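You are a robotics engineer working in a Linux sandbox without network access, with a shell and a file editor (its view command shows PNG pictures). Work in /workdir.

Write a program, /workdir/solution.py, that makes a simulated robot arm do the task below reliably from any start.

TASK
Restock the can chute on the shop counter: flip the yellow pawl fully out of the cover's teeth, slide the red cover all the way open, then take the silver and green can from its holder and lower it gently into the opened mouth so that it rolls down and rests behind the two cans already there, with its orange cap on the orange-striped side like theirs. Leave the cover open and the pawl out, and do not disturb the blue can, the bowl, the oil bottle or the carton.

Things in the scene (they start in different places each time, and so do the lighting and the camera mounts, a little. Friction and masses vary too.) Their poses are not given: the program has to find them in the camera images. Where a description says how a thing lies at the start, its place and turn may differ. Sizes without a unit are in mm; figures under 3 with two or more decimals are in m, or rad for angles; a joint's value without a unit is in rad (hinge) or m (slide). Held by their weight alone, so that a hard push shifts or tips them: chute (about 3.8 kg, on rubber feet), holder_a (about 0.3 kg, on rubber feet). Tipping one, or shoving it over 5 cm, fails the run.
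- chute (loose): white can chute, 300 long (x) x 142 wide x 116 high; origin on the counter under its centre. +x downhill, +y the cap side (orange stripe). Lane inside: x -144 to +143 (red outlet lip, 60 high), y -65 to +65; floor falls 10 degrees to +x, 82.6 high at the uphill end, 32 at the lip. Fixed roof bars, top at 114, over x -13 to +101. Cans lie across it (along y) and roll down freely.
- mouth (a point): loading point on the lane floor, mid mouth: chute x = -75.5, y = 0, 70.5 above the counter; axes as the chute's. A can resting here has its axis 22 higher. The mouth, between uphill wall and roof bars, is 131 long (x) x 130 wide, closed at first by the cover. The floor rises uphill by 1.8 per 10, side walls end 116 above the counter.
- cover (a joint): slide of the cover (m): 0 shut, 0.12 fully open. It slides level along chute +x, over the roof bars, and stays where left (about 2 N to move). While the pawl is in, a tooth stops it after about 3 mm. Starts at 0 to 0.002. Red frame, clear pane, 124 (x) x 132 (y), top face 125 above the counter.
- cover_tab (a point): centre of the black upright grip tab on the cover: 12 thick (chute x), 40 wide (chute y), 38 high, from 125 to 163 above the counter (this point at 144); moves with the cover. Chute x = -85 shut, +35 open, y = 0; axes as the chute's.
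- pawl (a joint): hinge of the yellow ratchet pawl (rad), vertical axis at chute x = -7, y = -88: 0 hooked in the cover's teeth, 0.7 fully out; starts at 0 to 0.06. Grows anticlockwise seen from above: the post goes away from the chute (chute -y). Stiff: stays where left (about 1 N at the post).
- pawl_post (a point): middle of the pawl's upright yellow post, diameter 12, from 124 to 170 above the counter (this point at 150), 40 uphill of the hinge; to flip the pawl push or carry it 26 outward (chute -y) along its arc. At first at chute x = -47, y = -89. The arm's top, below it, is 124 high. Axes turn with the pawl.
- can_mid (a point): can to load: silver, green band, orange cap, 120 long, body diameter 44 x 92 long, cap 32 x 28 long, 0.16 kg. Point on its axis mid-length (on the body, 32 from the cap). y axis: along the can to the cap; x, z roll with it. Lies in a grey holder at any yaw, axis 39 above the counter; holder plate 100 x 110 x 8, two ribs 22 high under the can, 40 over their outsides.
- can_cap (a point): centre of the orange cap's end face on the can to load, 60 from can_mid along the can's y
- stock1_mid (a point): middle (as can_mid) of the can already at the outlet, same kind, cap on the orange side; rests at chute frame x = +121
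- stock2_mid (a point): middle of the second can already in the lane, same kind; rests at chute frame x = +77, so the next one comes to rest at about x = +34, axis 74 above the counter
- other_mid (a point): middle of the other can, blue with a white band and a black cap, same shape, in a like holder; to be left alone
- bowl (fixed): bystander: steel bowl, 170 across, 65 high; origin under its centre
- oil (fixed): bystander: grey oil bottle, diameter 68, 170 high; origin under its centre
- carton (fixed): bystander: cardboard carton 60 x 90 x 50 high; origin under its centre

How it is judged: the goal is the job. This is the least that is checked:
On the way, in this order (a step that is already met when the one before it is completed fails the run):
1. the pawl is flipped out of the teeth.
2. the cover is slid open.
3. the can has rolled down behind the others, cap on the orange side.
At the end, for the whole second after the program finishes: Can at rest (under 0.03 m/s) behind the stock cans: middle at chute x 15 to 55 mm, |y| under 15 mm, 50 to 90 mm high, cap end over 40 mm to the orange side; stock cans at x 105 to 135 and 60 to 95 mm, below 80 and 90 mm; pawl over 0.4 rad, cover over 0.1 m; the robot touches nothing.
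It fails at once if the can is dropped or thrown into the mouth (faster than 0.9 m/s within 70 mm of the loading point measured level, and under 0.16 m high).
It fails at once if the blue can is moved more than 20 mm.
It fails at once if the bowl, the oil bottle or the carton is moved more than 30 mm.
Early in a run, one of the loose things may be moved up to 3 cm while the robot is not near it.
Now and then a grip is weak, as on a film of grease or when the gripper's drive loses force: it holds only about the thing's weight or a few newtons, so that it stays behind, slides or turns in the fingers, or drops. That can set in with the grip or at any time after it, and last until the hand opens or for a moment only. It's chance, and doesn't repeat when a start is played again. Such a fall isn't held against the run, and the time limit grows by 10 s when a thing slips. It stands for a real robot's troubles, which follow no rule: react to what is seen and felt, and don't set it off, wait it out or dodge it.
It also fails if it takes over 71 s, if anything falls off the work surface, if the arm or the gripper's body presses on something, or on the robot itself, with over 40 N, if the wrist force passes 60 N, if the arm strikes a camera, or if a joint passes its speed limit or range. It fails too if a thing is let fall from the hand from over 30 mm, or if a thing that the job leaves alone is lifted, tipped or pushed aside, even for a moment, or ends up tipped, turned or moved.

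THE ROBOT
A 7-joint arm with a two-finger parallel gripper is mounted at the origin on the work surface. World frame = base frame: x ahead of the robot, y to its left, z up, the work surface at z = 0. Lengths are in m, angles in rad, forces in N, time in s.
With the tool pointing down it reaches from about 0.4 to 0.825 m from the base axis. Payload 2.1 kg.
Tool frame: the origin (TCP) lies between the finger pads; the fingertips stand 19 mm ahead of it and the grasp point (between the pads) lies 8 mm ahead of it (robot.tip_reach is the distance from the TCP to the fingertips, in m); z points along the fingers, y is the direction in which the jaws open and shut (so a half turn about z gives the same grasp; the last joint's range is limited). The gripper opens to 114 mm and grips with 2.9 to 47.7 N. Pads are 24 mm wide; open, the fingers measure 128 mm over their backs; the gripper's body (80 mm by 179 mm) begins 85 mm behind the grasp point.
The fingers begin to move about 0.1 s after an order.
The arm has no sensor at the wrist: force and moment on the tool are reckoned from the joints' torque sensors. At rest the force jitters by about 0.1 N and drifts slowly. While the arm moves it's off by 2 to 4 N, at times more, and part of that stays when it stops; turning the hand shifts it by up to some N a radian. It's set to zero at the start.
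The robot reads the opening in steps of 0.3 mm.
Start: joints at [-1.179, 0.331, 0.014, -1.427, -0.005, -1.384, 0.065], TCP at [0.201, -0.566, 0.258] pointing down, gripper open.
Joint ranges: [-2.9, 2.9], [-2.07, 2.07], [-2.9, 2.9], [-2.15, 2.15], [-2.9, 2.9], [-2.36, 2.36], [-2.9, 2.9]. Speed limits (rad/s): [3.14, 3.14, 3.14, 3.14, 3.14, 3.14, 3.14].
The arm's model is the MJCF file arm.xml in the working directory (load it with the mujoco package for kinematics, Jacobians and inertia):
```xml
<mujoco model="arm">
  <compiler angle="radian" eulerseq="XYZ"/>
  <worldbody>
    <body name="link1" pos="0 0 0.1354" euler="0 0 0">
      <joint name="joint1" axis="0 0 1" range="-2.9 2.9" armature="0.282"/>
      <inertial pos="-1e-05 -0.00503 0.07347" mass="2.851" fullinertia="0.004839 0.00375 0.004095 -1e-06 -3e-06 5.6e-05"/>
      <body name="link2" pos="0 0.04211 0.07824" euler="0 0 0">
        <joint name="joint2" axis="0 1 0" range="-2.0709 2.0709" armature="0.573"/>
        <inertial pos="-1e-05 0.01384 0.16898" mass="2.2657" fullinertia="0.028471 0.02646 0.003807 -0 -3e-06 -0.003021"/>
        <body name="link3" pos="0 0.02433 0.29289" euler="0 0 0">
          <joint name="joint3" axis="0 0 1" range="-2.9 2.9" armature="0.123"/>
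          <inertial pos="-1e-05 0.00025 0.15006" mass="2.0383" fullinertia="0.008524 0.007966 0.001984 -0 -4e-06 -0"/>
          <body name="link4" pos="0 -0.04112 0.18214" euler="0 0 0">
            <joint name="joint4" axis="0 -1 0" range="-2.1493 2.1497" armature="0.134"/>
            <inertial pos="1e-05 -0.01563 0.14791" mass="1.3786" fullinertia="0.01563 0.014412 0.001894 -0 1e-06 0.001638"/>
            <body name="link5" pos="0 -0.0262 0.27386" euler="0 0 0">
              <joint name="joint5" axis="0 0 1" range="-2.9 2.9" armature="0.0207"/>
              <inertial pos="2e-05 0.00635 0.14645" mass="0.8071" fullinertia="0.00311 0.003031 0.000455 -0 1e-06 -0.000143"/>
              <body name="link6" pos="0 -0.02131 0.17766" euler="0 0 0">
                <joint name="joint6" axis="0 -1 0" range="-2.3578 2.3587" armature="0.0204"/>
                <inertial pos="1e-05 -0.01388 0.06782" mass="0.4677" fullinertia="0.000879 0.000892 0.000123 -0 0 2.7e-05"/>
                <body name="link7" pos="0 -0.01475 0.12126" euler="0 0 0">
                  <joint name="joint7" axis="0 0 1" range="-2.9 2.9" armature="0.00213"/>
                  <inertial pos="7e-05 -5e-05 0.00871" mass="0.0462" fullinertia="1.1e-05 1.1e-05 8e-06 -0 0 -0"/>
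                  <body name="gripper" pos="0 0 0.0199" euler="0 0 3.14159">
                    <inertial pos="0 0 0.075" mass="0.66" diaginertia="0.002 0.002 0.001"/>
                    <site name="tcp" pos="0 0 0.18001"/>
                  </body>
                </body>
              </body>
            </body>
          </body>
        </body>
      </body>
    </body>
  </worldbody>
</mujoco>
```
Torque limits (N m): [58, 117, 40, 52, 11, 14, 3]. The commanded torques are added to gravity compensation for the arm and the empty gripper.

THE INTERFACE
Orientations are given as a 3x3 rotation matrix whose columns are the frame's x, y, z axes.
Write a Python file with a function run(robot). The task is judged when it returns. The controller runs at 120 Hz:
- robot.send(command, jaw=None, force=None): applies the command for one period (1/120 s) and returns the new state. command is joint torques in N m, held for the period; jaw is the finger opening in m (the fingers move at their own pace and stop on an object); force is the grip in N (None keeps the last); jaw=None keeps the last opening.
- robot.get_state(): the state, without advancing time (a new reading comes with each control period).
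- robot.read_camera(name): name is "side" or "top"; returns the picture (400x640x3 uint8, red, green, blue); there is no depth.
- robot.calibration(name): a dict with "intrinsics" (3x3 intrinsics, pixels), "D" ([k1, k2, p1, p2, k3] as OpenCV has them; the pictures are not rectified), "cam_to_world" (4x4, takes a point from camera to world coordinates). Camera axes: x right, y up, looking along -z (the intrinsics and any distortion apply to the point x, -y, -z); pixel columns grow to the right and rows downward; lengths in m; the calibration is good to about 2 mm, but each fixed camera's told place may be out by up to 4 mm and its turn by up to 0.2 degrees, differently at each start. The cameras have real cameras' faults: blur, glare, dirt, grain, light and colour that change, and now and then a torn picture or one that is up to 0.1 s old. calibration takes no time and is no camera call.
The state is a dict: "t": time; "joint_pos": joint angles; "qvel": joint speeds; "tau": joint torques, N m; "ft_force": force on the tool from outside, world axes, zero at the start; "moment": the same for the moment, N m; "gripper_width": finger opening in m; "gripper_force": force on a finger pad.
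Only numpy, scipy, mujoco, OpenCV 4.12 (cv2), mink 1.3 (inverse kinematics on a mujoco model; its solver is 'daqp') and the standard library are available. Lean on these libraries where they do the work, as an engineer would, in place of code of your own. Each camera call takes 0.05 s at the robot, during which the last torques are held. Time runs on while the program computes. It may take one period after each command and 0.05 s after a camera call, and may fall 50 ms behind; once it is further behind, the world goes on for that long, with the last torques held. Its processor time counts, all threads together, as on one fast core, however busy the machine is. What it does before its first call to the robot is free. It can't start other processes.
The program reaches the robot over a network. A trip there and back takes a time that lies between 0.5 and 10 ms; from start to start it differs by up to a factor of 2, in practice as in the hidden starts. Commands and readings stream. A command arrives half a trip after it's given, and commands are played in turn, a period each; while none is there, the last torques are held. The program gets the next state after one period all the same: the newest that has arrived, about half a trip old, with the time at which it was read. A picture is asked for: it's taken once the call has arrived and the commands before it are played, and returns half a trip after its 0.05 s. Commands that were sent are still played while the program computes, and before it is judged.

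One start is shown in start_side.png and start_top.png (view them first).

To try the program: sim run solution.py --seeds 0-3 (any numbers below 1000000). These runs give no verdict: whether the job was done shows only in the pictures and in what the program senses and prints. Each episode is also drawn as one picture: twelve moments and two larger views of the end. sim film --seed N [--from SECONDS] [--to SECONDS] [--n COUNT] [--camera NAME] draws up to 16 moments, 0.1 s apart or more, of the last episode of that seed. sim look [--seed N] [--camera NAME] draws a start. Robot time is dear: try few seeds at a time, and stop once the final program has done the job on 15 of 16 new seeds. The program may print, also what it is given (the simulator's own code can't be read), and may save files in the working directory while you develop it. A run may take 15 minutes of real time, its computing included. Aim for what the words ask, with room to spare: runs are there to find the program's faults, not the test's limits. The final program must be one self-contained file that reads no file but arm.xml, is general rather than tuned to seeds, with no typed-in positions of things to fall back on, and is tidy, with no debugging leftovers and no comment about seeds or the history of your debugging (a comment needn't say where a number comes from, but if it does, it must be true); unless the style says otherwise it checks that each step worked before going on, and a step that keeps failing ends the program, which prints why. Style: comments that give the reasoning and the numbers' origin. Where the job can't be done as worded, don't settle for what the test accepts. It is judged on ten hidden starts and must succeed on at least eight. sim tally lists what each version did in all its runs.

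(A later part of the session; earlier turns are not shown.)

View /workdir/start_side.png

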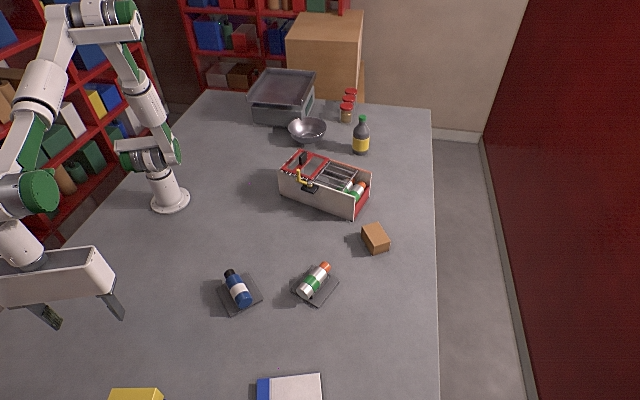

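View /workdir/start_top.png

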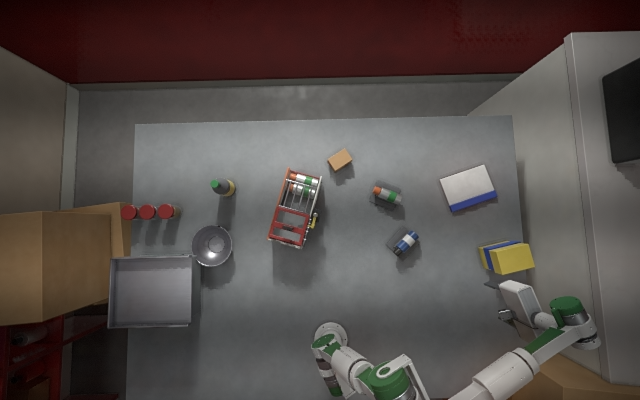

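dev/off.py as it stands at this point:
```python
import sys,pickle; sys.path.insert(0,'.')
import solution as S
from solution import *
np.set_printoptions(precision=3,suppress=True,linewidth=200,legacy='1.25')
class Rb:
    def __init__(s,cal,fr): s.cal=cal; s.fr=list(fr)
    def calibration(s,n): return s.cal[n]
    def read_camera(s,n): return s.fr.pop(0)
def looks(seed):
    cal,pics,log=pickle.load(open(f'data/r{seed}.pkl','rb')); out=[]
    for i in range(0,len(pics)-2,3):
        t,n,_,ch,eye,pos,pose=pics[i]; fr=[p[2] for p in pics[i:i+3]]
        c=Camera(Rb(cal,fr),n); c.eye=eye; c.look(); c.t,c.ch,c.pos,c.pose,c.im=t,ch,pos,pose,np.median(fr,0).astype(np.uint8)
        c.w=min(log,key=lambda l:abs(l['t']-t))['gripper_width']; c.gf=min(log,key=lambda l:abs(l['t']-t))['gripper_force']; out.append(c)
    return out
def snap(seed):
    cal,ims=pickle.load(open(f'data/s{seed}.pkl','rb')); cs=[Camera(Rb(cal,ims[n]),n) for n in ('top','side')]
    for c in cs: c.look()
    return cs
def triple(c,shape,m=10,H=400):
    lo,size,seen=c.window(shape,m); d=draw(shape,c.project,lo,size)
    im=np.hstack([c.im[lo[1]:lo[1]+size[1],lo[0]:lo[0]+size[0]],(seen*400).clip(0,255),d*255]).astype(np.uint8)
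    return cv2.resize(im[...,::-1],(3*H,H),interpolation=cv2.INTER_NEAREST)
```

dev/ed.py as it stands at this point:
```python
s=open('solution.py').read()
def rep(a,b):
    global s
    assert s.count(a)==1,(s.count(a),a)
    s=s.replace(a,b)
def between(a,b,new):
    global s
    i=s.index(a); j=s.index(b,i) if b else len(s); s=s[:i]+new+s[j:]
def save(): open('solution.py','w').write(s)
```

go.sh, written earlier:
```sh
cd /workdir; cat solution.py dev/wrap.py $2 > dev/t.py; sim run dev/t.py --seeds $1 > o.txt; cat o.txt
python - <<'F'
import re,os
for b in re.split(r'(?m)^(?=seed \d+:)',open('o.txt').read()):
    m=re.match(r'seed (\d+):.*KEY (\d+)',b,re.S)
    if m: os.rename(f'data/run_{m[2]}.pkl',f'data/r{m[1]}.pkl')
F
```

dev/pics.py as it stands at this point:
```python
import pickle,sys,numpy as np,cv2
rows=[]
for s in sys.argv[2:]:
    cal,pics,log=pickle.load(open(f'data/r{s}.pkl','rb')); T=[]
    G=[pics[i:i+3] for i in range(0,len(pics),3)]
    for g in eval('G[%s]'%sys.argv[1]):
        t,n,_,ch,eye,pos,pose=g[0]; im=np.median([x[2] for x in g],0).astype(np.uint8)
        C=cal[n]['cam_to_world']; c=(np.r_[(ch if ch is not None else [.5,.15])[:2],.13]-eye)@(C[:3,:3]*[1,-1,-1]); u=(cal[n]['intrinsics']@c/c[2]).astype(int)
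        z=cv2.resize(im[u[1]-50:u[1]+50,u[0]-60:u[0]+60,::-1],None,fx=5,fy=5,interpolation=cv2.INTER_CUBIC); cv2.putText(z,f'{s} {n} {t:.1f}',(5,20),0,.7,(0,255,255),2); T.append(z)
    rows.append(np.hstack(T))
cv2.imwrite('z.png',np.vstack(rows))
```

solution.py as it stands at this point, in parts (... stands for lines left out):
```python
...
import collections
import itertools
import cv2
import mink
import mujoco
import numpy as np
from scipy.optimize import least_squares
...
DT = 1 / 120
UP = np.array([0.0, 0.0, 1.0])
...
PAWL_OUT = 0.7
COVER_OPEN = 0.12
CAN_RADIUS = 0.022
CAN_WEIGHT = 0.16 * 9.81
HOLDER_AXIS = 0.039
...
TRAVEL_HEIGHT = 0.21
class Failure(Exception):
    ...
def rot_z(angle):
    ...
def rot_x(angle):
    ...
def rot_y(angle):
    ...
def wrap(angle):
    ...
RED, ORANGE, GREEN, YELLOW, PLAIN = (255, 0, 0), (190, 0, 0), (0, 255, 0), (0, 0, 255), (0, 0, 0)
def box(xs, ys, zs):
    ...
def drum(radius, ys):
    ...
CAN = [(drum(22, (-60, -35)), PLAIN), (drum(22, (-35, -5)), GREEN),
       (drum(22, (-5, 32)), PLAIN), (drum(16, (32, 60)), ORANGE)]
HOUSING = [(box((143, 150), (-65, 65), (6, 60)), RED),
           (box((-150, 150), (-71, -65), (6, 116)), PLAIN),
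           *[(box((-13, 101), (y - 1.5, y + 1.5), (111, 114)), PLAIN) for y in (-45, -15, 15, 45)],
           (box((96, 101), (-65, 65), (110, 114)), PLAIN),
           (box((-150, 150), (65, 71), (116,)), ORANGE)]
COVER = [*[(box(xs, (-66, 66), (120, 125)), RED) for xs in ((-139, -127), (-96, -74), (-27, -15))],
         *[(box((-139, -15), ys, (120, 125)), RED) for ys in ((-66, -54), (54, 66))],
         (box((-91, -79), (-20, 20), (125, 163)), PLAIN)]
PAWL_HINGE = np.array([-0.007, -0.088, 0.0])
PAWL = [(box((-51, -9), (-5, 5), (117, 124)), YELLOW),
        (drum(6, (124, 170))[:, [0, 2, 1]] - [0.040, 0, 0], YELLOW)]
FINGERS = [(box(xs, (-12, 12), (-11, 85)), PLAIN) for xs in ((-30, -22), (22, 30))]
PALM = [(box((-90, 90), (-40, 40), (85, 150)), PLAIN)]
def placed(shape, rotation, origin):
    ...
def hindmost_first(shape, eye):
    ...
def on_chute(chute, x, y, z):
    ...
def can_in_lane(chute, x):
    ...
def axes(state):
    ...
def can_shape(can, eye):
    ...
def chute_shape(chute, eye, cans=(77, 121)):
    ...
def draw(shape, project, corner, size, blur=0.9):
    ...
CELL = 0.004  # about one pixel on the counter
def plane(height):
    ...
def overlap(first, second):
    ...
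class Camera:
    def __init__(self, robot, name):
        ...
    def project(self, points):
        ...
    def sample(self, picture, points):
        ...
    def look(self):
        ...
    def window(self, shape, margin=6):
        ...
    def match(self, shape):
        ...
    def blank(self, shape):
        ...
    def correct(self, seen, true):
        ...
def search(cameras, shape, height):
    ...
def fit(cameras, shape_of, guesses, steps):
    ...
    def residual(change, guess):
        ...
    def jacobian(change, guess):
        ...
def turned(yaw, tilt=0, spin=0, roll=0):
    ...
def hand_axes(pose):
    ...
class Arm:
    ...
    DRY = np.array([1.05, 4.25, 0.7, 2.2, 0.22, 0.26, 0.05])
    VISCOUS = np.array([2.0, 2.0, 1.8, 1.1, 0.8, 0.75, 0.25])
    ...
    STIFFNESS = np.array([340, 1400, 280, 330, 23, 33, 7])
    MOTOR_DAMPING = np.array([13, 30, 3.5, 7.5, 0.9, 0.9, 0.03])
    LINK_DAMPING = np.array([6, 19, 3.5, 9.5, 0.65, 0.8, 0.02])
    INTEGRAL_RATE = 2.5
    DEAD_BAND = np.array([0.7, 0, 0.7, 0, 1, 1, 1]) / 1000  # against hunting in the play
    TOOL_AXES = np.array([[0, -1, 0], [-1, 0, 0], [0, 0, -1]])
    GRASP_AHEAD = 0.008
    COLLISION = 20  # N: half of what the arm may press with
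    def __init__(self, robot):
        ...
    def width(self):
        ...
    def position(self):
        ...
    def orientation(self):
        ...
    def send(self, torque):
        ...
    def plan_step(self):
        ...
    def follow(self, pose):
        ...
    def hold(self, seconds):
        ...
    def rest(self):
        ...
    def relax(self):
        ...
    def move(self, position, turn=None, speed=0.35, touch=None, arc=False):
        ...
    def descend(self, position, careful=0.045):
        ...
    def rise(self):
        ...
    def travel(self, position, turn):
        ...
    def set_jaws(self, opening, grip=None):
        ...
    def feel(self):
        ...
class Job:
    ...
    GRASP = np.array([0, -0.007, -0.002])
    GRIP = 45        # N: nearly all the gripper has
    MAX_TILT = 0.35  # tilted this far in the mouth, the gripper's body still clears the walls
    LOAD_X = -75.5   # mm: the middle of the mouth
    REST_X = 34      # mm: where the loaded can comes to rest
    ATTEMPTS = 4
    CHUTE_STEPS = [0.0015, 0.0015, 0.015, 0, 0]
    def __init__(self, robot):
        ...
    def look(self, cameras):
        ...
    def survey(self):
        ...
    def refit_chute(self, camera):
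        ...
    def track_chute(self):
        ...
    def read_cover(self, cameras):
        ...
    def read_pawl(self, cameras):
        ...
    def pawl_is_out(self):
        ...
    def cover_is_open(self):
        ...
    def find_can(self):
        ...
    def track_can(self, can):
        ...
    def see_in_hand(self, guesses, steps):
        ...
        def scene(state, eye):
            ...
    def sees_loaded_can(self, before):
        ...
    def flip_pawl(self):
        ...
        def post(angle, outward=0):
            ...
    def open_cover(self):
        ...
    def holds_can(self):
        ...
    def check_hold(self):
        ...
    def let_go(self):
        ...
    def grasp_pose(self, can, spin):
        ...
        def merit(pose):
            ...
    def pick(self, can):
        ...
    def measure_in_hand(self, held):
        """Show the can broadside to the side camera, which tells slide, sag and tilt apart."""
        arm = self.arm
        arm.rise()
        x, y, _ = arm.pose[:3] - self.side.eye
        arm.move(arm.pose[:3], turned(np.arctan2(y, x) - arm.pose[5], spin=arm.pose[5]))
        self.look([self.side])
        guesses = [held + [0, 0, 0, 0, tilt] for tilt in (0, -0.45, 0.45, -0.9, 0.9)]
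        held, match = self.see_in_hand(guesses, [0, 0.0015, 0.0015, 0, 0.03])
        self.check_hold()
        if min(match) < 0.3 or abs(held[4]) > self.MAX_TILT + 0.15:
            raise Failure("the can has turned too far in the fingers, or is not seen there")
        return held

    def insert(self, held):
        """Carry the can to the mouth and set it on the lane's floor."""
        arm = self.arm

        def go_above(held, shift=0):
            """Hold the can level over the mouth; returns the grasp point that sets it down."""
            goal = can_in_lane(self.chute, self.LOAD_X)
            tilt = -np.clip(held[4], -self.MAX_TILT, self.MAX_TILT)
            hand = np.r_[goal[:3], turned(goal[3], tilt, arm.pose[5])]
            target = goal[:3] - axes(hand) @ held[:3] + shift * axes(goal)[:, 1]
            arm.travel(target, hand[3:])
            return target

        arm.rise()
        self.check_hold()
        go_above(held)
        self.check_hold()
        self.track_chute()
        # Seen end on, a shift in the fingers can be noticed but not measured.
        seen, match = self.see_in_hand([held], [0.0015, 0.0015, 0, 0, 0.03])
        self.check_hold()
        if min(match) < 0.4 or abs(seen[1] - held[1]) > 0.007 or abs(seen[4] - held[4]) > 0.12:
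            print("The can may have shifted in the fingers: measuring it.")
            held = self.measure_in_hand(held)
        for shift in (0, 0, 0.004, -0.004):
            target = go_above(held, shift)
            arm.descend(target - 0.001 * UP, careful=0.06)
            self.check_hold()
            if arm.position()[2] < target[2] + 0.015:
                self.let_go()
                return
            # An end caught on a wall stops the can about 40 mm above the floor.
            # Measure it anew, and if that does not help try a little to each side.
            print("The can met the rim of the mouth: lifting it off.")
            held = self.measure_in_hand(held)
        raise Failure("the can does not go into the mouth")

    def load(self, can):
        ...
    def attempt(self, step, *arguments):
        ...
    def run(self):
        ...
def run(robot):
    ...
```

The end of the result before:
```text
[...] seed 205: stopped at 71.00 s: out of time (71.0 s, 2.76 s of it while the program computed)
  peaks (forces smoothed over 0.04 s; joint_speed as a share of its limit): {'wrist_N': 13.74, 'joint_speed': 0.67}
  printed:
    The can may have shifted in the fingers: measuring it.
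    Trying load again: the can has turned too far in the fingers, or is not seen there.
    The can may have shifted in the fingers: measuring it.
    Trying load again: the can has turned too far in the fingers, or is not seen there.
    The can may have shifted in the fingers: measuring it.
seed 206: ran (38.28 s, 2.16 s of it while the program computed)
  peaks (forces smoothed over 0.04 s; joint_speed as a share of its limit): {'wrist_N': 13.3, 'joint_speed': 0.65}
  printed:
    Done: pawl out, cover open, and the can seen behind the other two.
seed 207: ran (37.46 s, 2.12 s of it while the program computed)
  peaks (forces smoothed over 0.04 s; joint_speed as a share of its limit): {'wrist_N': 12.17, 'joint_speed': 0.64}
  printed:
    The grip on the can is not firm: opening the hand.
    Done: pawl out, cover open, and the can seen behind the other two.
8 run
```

```bash
cd /workdir; cp solution.py dev/v2.py; sed -i 's/cat dev\/solution_dbg.py dev/cat solution.py dev/' dev/go.sh; cat > dev/f_ih.py <<'E'
_sih=Job.see_in_hand
class _Stop(Exception): pass
def _s(s,g,st):
    r=_sih(s,g,st); print('inhand',g[0],*r)
    if len(g)>1: raise _Stop
    return r
Job.see_in_hand=_s
_r2=run
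def run(robot):
    try: _r2(robot)
    except _Stop: pass
E
for s in 205 201; do bash dev/go.sh $s dev/f_ih.py | grep -e inhand -e ran; done; cat > dev/ih.py <<'E'
import sys; sys.path.insert(0,'dev')
from off import *
T=[]
for s in sys.argv[1:]:
  for c in [c for c in looks(s) if c.gf>20]:
    hand,o=c.pose,c.pos
    can=np.r_[o+axes(hand)@[0,.007,.0014],hand[3:5]]
    far,near=hindmost_first(placed(FINGERS,axes(hand),o),c.eye)
    T.append(triple(c,[far,*can_shape(can,c.eye),near,*placed(PALM,axes(hand),o)],16))
cv2.imwrite('z.png',np.vstack(T))
E
python dev/ih.py 205 201
```

View /workdir/z.png

```text
seed 205: ran (38.65 s, 2.67 s of it while the program computed)
    29.0 inhand [ 0.      0.0072  0.0016  0.     -0.0011] [0.0002 0.0071 0.0016 0.     0.1016] [1.     0.5971]
seed 201: ran (38.11 s, 2.35 s of it while the program computed)
    27.9 inhand [ 0.      0.0061  0.0014  0.     -0.0019] [ 0.0009  0.0012  0.0014  0.     -0.014 ] [0.9239 0.9447]
```

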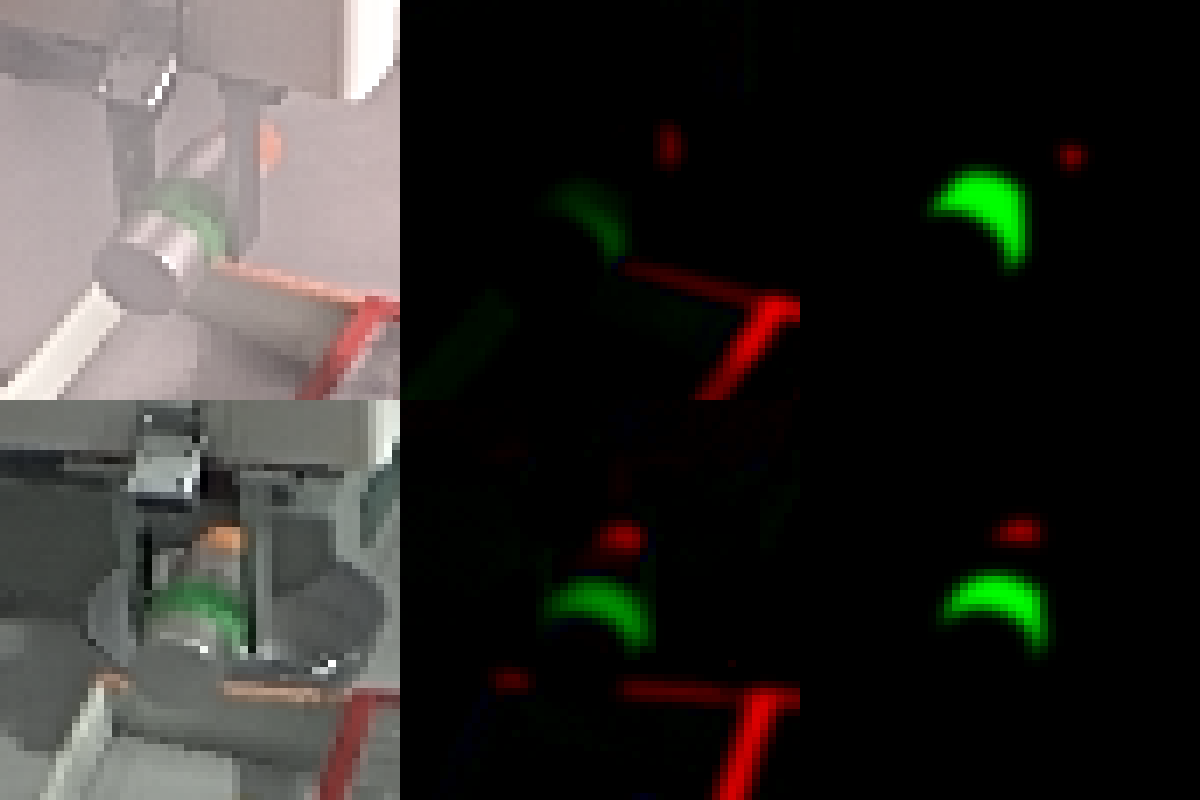

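```bash
cd /workdir; sed -i 's/^    return r$/    return r[0],r[1]*0/' dev/f_ih.py; for s in 205 104; do bash dev/go.sh $s dev/f_ih.py | grep -e inhand -e ran; done; python dev/ih.py 205 104
```

View /workdir/z.png

```text
seed 205: ran (32.15 s, 1.7 s of it while the program computed)
    29.1 inhand [ 0.      0.0076  0.0016  0.     -0.001 ] [0.0005 0.0076 0.0016 0.     0.1075] [1.     0.5978]
    30.5 inhand [ 0.      0.0076  0.0016  0.     -0.001 ] [ 0.      0.0066  0.0045  0.     -0.0606] [0.9624 0.1354]
seed 104: ran (31.91 s, 1.2 s of it while the program computed)
    28.0 inhand [ 0.      0.0068  0.0013  0.     -0.0008] [ 0.0041 -0.0002  0.0013  0.     -0.0672] [0.6862 0.9078]
    30.2 inhand [ 0.      0.0068  0.0013  0.     -0.0008] [ 0.      0.0035  0.004   0.     -0.0736] [0.9473 0.9261]
```

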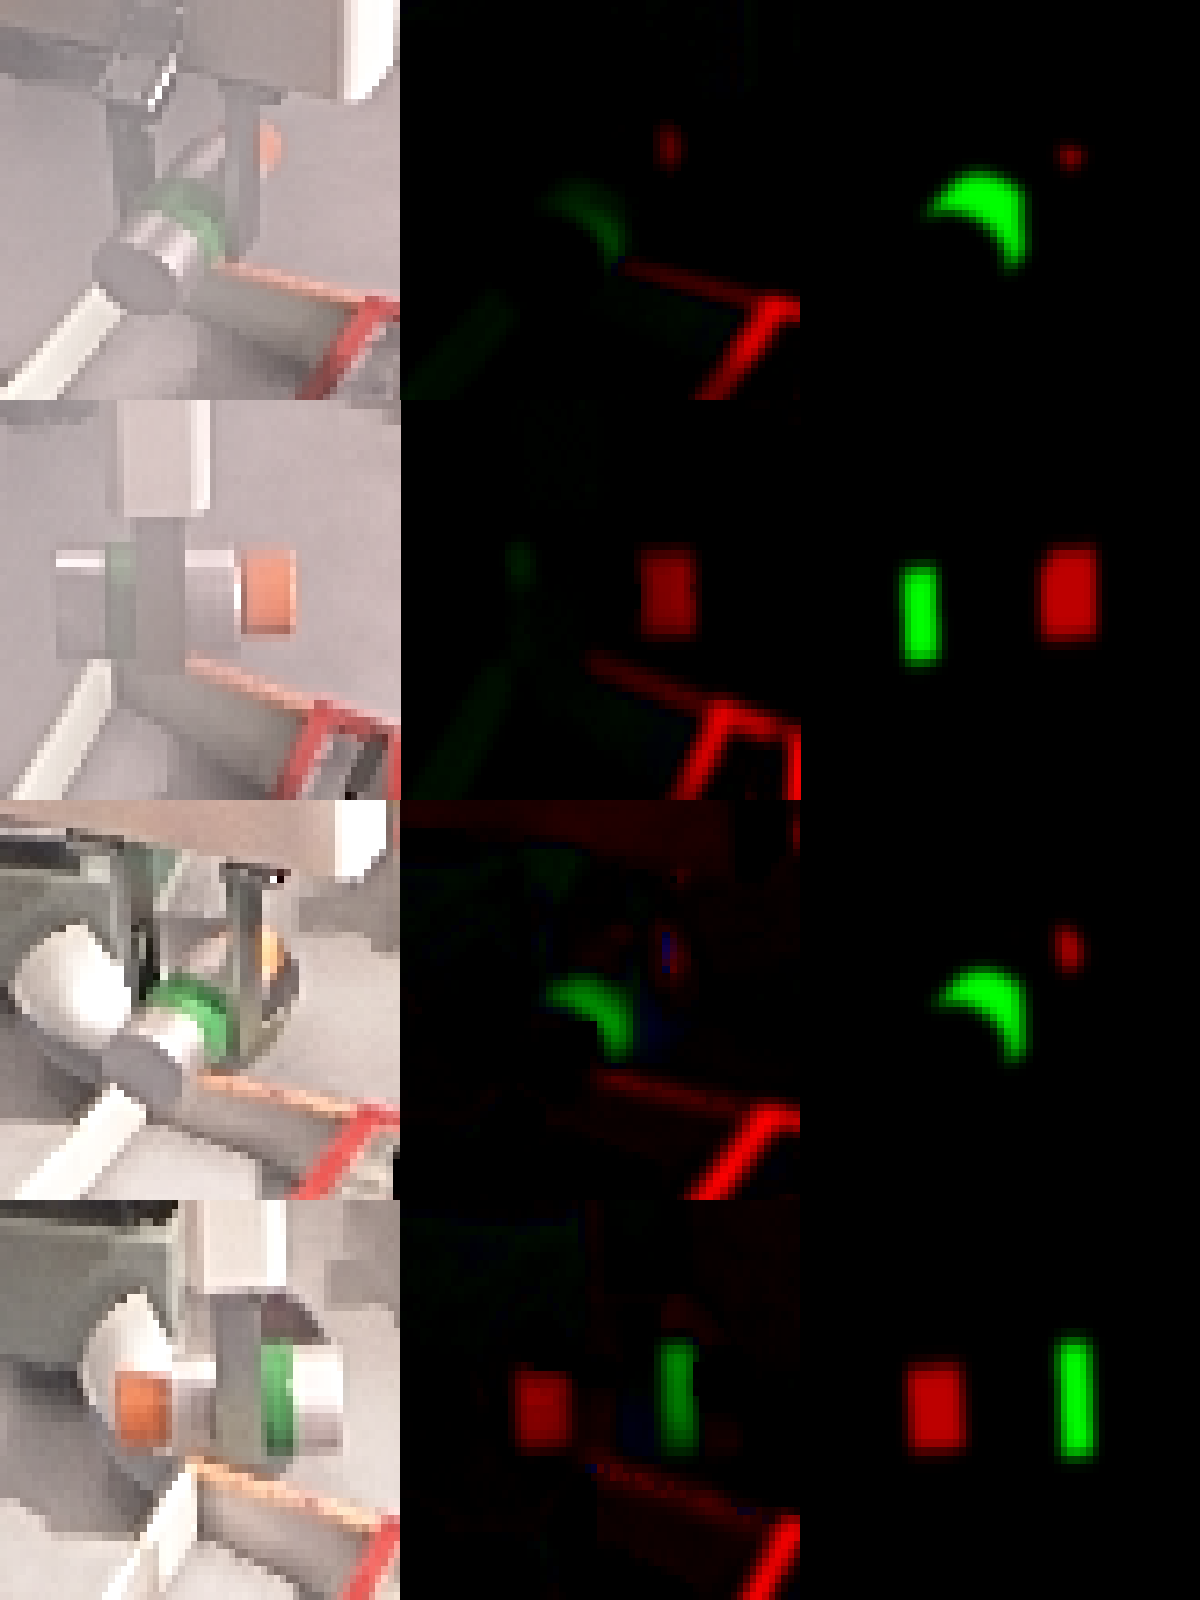

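```bash
cd /workdir; python - <<'E'
import sys; sys.path.insert(0,'dev')
from ed import *
rep("for tilt in (0, -0.45, 0.45, -0.9, 0.9)]","for tilt in np.linspace(-1.35, 1.35, 7)]")
rep("        if min(match) < 0.3 or abs(held[4])","        # Cap or band alone will do: glare can wash out the half-hidden band.\n        if max(match) < 0.3 or abs(held[4])")
save()
E
OMP_NUM_THREADS=1 python - <<'E'
import sys; sys.path.insert(0,'dev')
from off import *
np.set_printoptions(precision=1)
for s in (104,205,201,103,3,7):
    L=looks(s); log=pickle.load(open(f'data/r{s}.pkl','rb'))[2]; T=np.array([l['t'] for l in log])
    cs=[(L[i],L[i+1]) for i in range(len(L)-1) if L[i].name=='top' and L[i].ch is not None and L[i].ch[3]>.1][0]
    j=Job.__new__(Job); j.cameras=cs; j.chute=cs[0].ch
    print(s,'chute vs touch',*[(j.refit_chute(c)[0]-j.chute)[:3]*1e3 for c in cs],end=' ')
    can=j.find_can(); print('can per camera',*[(fit([c],can_shape,[can],[.0015,.0015,0,.03,0])[0]-can)[:2]*1e3 for c in cs],end=' ')
    k=[i for i,l in enumerate(log) if l['gripper_force']>40][25]; print('felt across %.1f'%(1e3*(can[:3]-log[k]['pos'])@axes(can)[:,0]),'yaw %.1f'%can[3],end=' ')
    print('drift',*[(log[i+1]['pos']-log[i]['pos'])*1e3 for c in L if c.gf>20 for i in [np.argmin(abs(T-c.t))] if i+1<len(log)])
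E
```

```text
104 chute vs touch [-0.1  0.3 -5.4] [-0.7 -0.7  6.9] can per camera [0.7 0.5] [-0.3 -0.6] felt across 0.9 yaw -0.2 drift [ 0. -0.  0.]
205 chute vs touch [ 0.9 -0.1  1.6] [-0.   0.1  3.4] can per camera [ 0.7 -0. ] [-0.4 -0.3] felt across -1.8 yaw 2.5 drift [0. 0. 0.]
201 chute vs touch [-0.5  0.2 -3.4] [-0.4 -0.   7.5] can per camera [-0.5  0.6] [ 0.5 -0.4] felt across -0.3 yaw -1.5 drift [ 0.  0. -0.]
103 chute vs touch [-1.1  0.1 -3.3] [-1.2  0.6  0.5] can per camera [-0.9  1.2] [ 1.1 -1.2] felt across -0.9 yaw -2.3 drift [-0. -0.  0.]
3 chute vs touch [-0.   0.5 -0.3] [-0.5  0.   3.5] can per camera [ 1.  -1.5] [-0.8  1.1] felt across -0.2 yaw 2.5 drift [ 0.  0. -0.]
7 chute vs touch [-0.3  0.6 -2.6] [-0.6  0.1  7. ] can per camera [0.1 1.2] [ 0.3 -0.7] felt across 1.0 yaw 0.4 drift
```

```bash
cd /workdir; python - <<'E'
import sys; sys.path.insert(0,'dev')
from ed import *
rep('''measuring it.")
            held = self.measure_in_hand(held)
''','''measuring it.")
            seen = self.measure_in_hand(held)
            # One camera is less exact than the two that guided the grasp: believe only clear changes.
            held = np.where(abs(seen - held) > [0, 0.004, 0.004, 0, 0.1], seen, held)
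''')
save()
E
md5sum solution.py; sim run solution.py --seeds 205 | tee o1.txt | grep -v drawn; grep -q Done o1.txt && sim run solution.py --seeds 300-307 | tee o2.txt | grep -v drawn
```

```text
c8b45b7e55b5764e9e2d9b382b4acab6  solution.py
seed 205: ran (40.91 s, 2.72 s of it while the program computed)
  peaks (forces smoothed over 0.04 s; joint_speed as a share of its limit): {'wrist_N': 13.69, 'joint_speed': 0.68}
  printed:
    The can may have shifted in the fingers: measuring it.
    Done: pawl out, cover open, and the can seen behind the other two.
1 run
seed 300: ran (36.54 s, 2.02 s of it while the program computed)
  peaks (forces smoothed over 0.04 s; joint_speed as a share of its limit): {'wrist_N': 13.83, 'joint_speed': 0.69}
  printed:
    Done: pawl out, cover open, and the can seen behind the other two.
seed 301: ran (37.48 s, 2.1 s of it while the program computed)
  peaks (forces smoothed over 0.04 s; joint_speed as a share of its limit): {'wrist_N': 12.9, 'joint_speed': 0.64}
  printed:
    Done: pawl out, cover open, and the can seen behind the other two.
seed 302: ran (37.84 s, 2.15 s of it while the program computed)
  peaks (forces smoothed over 0.04 s; joint_speed as a share of its limit): {'wrist_N': 13.08, 'joint_speed': 0.64}
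  printed:
    Done: pawl out, cover open, and the can seen behind the other two.
seed 303: ran (36.57 s, 2.17 s of it while the program computed)
  peaks (forces smoothed over 0.04 s; joint_speed as a share of its limit): {'wrist_N': 13.45, 'joint_speed': 0.7}
  printed:
    Done: pawl out, cover open, and the can seen behind the other two.
seed 304: ran (37.48 s, 2.14 s of it while the program computed)
  peaks (forces smoothed over 0.04 s; joint_speed as a share of its limit): {'wrist_N': 13.77, 'joint_speed': 0.68}
  printed:
    Done: pawl out, cover open, and the can seen behind the other two.
seed 305: ran (36.59 s, 2.01 s of it while the program computed)
  peaks (forces smoothed over 0.04 s; joint_speed as a share of its limit): {'wrist_N': 13.37, 'joint_speed': 0.64}
  printed:
    Done: pawl out, cover open, and the can seen behind the other two.
seed 306: ran (43.13 s, 5.28 s of it while the program computed)
  peaks (forces smoothed over 0.04 s; joint_speed as a share of its limit): {'wrist_N': 13.84, 'joint_speed': 0.63}
  printed:
    Trying load again: it seemed to work, but the cameras show otherwise.
    Trying load again: the can is seen neither in the open nor behind the other two.
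    Trying load again: the can is seen neither in the open nor behind the other two.
    Stopped: load keeps failing: the can is seen neither in the open nor behind the other two.
seed 307: ran (38.73 s, 2.03 s of it while the program computed)
  peaks (forces smoothed over 0.04 s; joint_speed as a share of its limit): {'wrist_N': 11.86, 'joint_speed': 0.64}
  printed:
    Done: pawl out, cover open, and the can seen behind the other two.
8 run
```

```bash
cd /workdir; sim run solution.py --seeds 308-315 | tee o3.txt | grep -v drawn; cat > dev/ends.py <<'E'
import re,sys,cv2,numpy as np
T=[]
for s,f in re.findall(r'seed (\d+) drawn, picture: (\S+)',''.join(open(f).read() for f in sys.argv[1:])):
    im=cv2.imread(f); a=cv2.resize(im[820:1000,150:450],None,fx=1.6,fy=1.6,interpolation=cv2.INTER_CUBIC); cv2.putText(a,s,(5,20),0,.7,(0,255,255),2); T.append(a)
    if s=='306': cv2.imwrite('m.png',np.hstack([cv2.resize(x,(800,800),interpolation=cv2.INTER_CUBIC) for x in (im[840:990,180:330],im[800:950,815:965])]))
cv2.imwrite('z.png',np.vstack([np.hstack(T[i:i+4]) for i in range(0,len(T),4)]))
E
python dev/ends.py o2.txt o3.txt
```

View /workdir/z.png

View /workdir/m.png

```text
seed 308: ran (38.18 s, 1.89 s of it while the program computed)
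  peaks (forces smoothed over 0.04 s; joint_speed as a share of its limit): {'wrist_N': 11.2, 'joint_speed': 0.66}
  printed:
    Done: pawl out, cover open, and the can seen behind the other two.
seed 309: ran (36.55 s, 2.09 s of it while the program computed)
  peaks (forces smoothed over 0.04 s; joint_speed as a share of its limit): {'wrist_N': 14.61, 'joint_speed': 0.64}
  printed:
    Done: pawl out, cover open, and the can seen behind the other two.
seed 310: ran (37.73 s, 2.05 s of it while the program computed)
  peaks (forces smoothed over 0.04 s; joint_speed as a share of its limit): {'wrist_N': 13.31, 'joint_speed': 0.64}
  printed:
    Done: pawl out, cover open, and the can seen behind the other two.
seed 311: ran (36.85 s, 1.98 s of it while the program computed)
  peaks (forces smoothed over 0.04 s; joint_speed as a share of its limit): {'wrist_N': 12.78, 'joint_speed': 0.65}
  printed:
    Done: pawl out, cover open, and the can seen behind the other two.
seed 312: ran (36.99 s, 2.06 s of it while the program computed)
  peaks (forces smoothed over 0.04 s; joint_speed as a share of its limit): {'wrist_N': 10.38, 'joint_speed': 0.7}
  printed:
    Done: pawl out, cover open, and the can seen behind the other two.
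seed 313: ran (37.29 s, 2.2 s of it while the program computed)
  peaks (forces smoothed over 0.04 s; joint_speed as a share of its limit): {'wrist_N': 13.05, 'joint_speed': 0.66}
  printed:
    Done: pawl out, cover open, and the can seen behind the other two.
seed 314: ran (38.21 s, 2.17 s of it while the program computed)
  peaks (forces smoothed over 0.04 s; joint_speed as a share of its limit): {'wrist_N': 13.34, 'joint_speed': 0.84}
  printed:
    Done: pawl out, cover open, and the can seen behind the other two.
seed 315: ran (37.78 s, 2.37 s of it while the program computed)
  peaks (forces smoothed over 0.04 s; joint_speed as a share of its limit): {'wrist_N': 13.47, 'joint_speed': 0.67}
  printed:
    Done: pawl out, cover open, and the can seen behind the other two.
8 run
```

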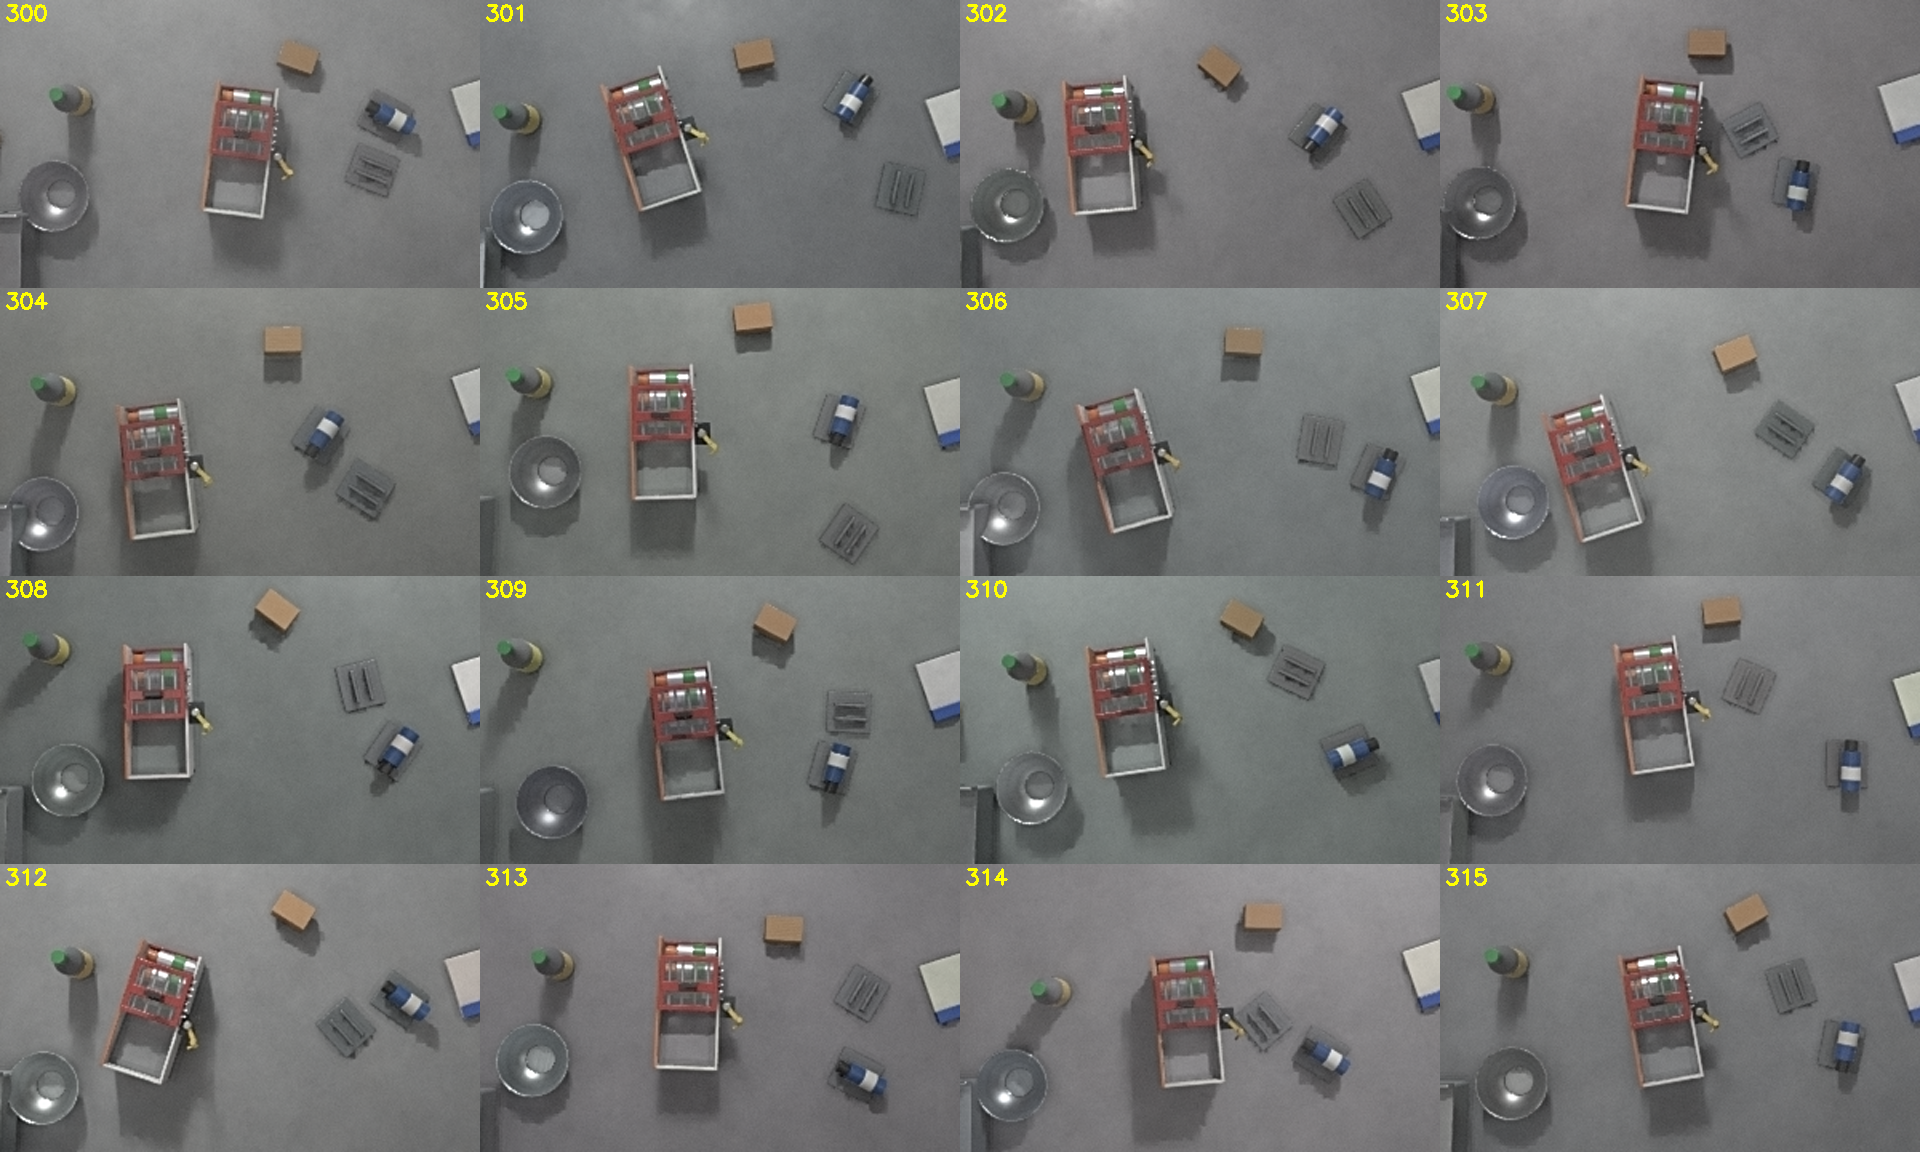

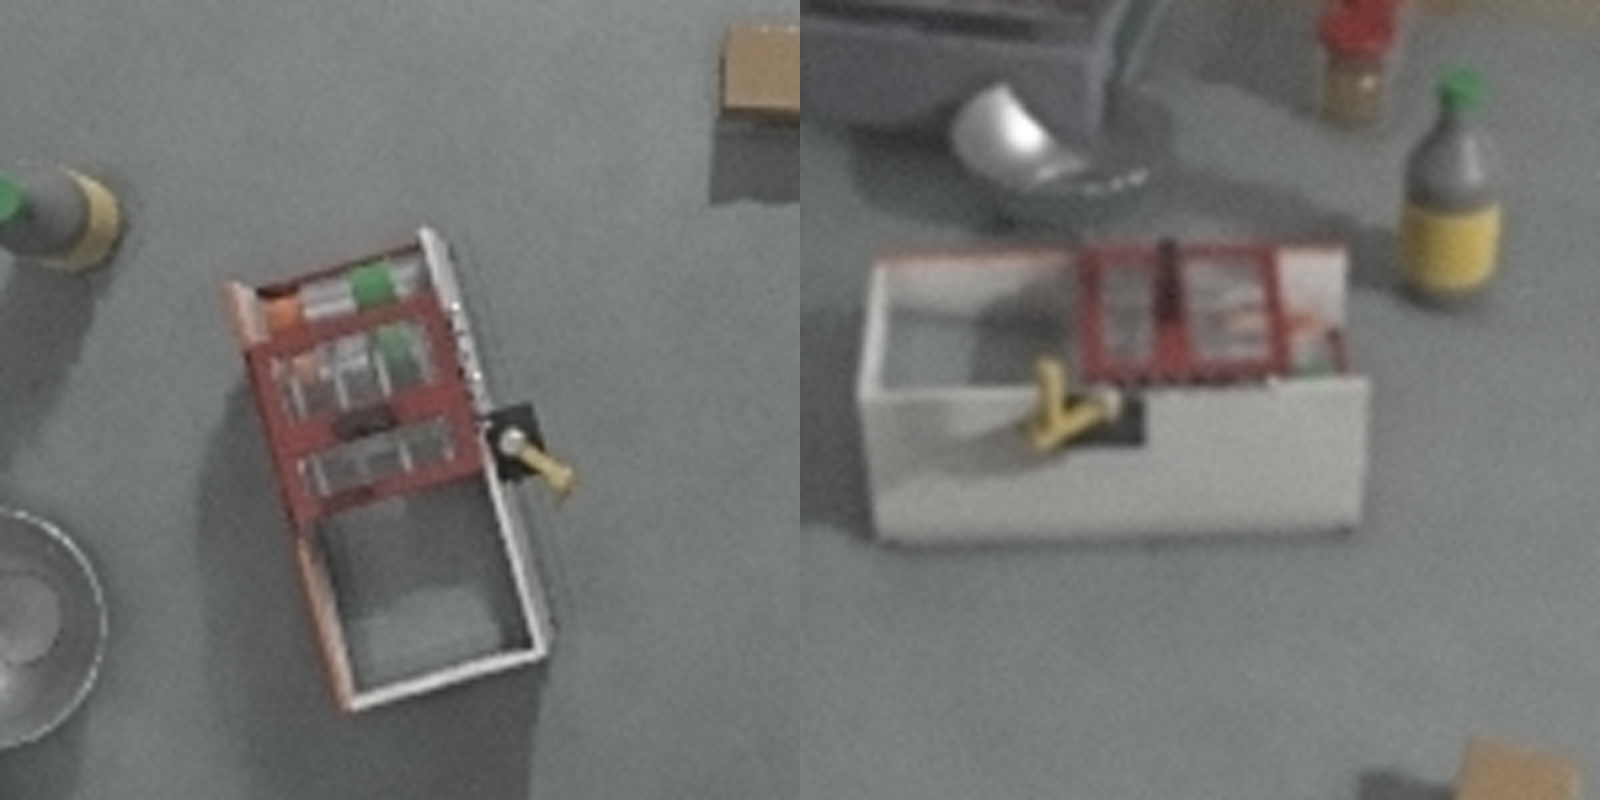

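```bash
cd /workdir; a=$(sim film --seed 306 --from 29.4 --to 31.6 --n 8 | awk '{print $2}'); b=$(sim film --seed 314 --from 21.5 --to 31.5 --n 12 | awk '{print $2}'); cp $b m.png; python - $a <<'E'
import cv2,sys,numpy as np
im=cv2.imread(sys.argv[1]); T=[cv2.resize(im[r*300+70:r*300+170,c*400+130:c*400+250],None,fx=4,fy=4,interpolation=cv2.INTER_CUBIC) for r in range(3) for c in range(3)][:8]
cv2.imwrite('z.png',np.vstack([np.hstack(T[:4]),np.hstack(T[4:])]))
E
sim tally | tail -40; md5sum solution.py; grep -n -i -e dbg -e seed -e 'open(' -e pickle solution.py
```

View /workdir/z.png

View /workdir/m.png

```text
versions 1-8: 41 runs
version 9, dev/t.py: 1 runs, on seeds 10; peak wrist force 12 N, highest fall 14 mm, largest shift of a thing to be left alone 0 mm
version 10, dev/t.py: 1 runs, on seeds 8; peak wrist force 10 N, highest fall 0 mm, largest shift of a thing to be left alone 0 mm
version 11, dev/t.py: 1 runs, on seeds 11; peak wrist force 12 N, highest fall 118 mm, largest shift of a thing to be left alone 1 mm
version 12, dev/t.py: 1 runs, on seeds 12; peak wrist force 9 N, highest fall 89 mm, largest shift of a thing to be left alone 0 mm
version 13, dev/t.py: 1 runs, on seeds 8; peak wrist force 11 N, highest fall 24 mm, largest shift of a thing to be left alone 0 mm
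version 14, dev/t.py: 2 runs, on seeds 13-14; peak wrist force 13 N, highest fall 76 mm, largest shift of a thing to be left alone 0 mm
version 15, solution.py: 8 runs, on seeds 100-107; peak wrist force 12 N, highest fall 15 mm, largest shift of a thing to be left alone 0 mm
version 16, dev/t.py: 1 runs, on seeds 103; peak wrist force 12 N, highest fall 0 mm, largest shift of a thing to be left alone 0 mm
version 17, solution.py: 10 runs, on seeds 103-104,200-207; peak wrist force 15 N, highest fall 15 mm, largest shift of a thing to be left alone 0 mm
version 18, dev/t.py: 2 runs, on seeds 201,205; peak wrist force 15 N, highest fall 14 mm, largest shift of a thing to be left alone 0 mm
version 19, dev/t.py: 2 runs, on seeds 104,205; peak wrist force 14 N, highest fall 0 mm, largest shift of a thing to be left alone 0 mm
version 20, solution.py as it stands: 17 runs, on seeds 205,300-315; peak wrist force 15 N, highest fall 15 mm, largest shift of a thing to be left alone 0 mm
c8b45b7e55b5764e9e2d9b382b4acab6  solution.py
580:    def cover_is_open(self):
883:            if not (self.pawl_is_out() and self.cover_is_open()):
884:                if (self.pawl_is_out() or self.attempt(self.flip_pawl)) and not self.cover_is_open():
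```

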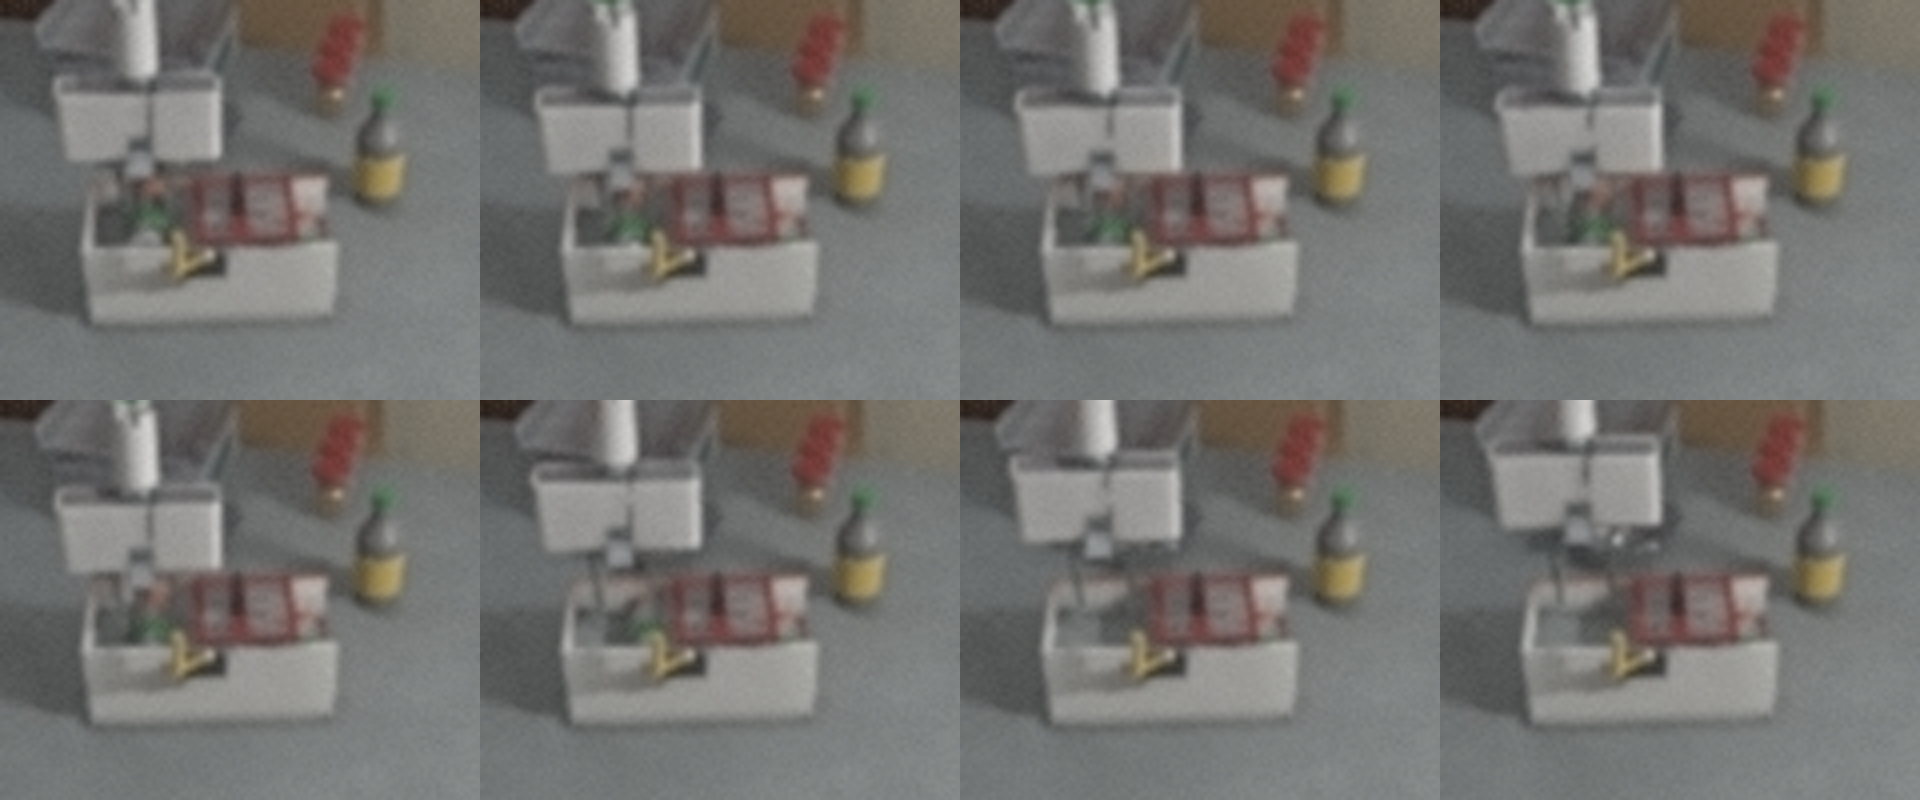

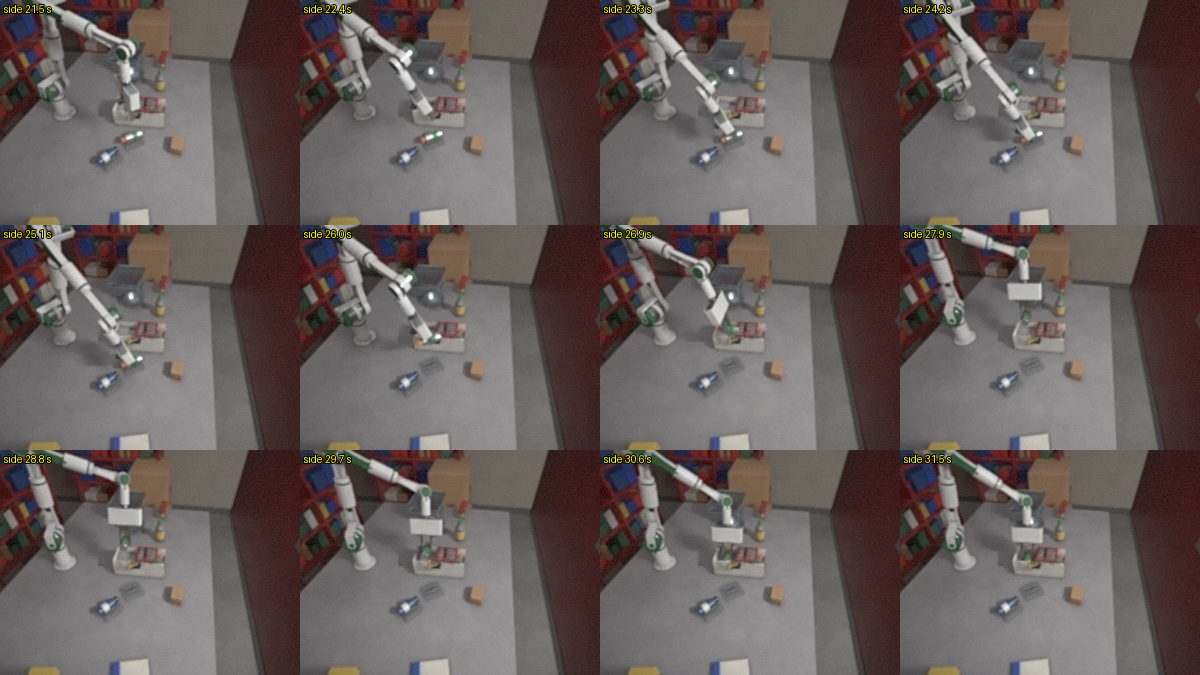

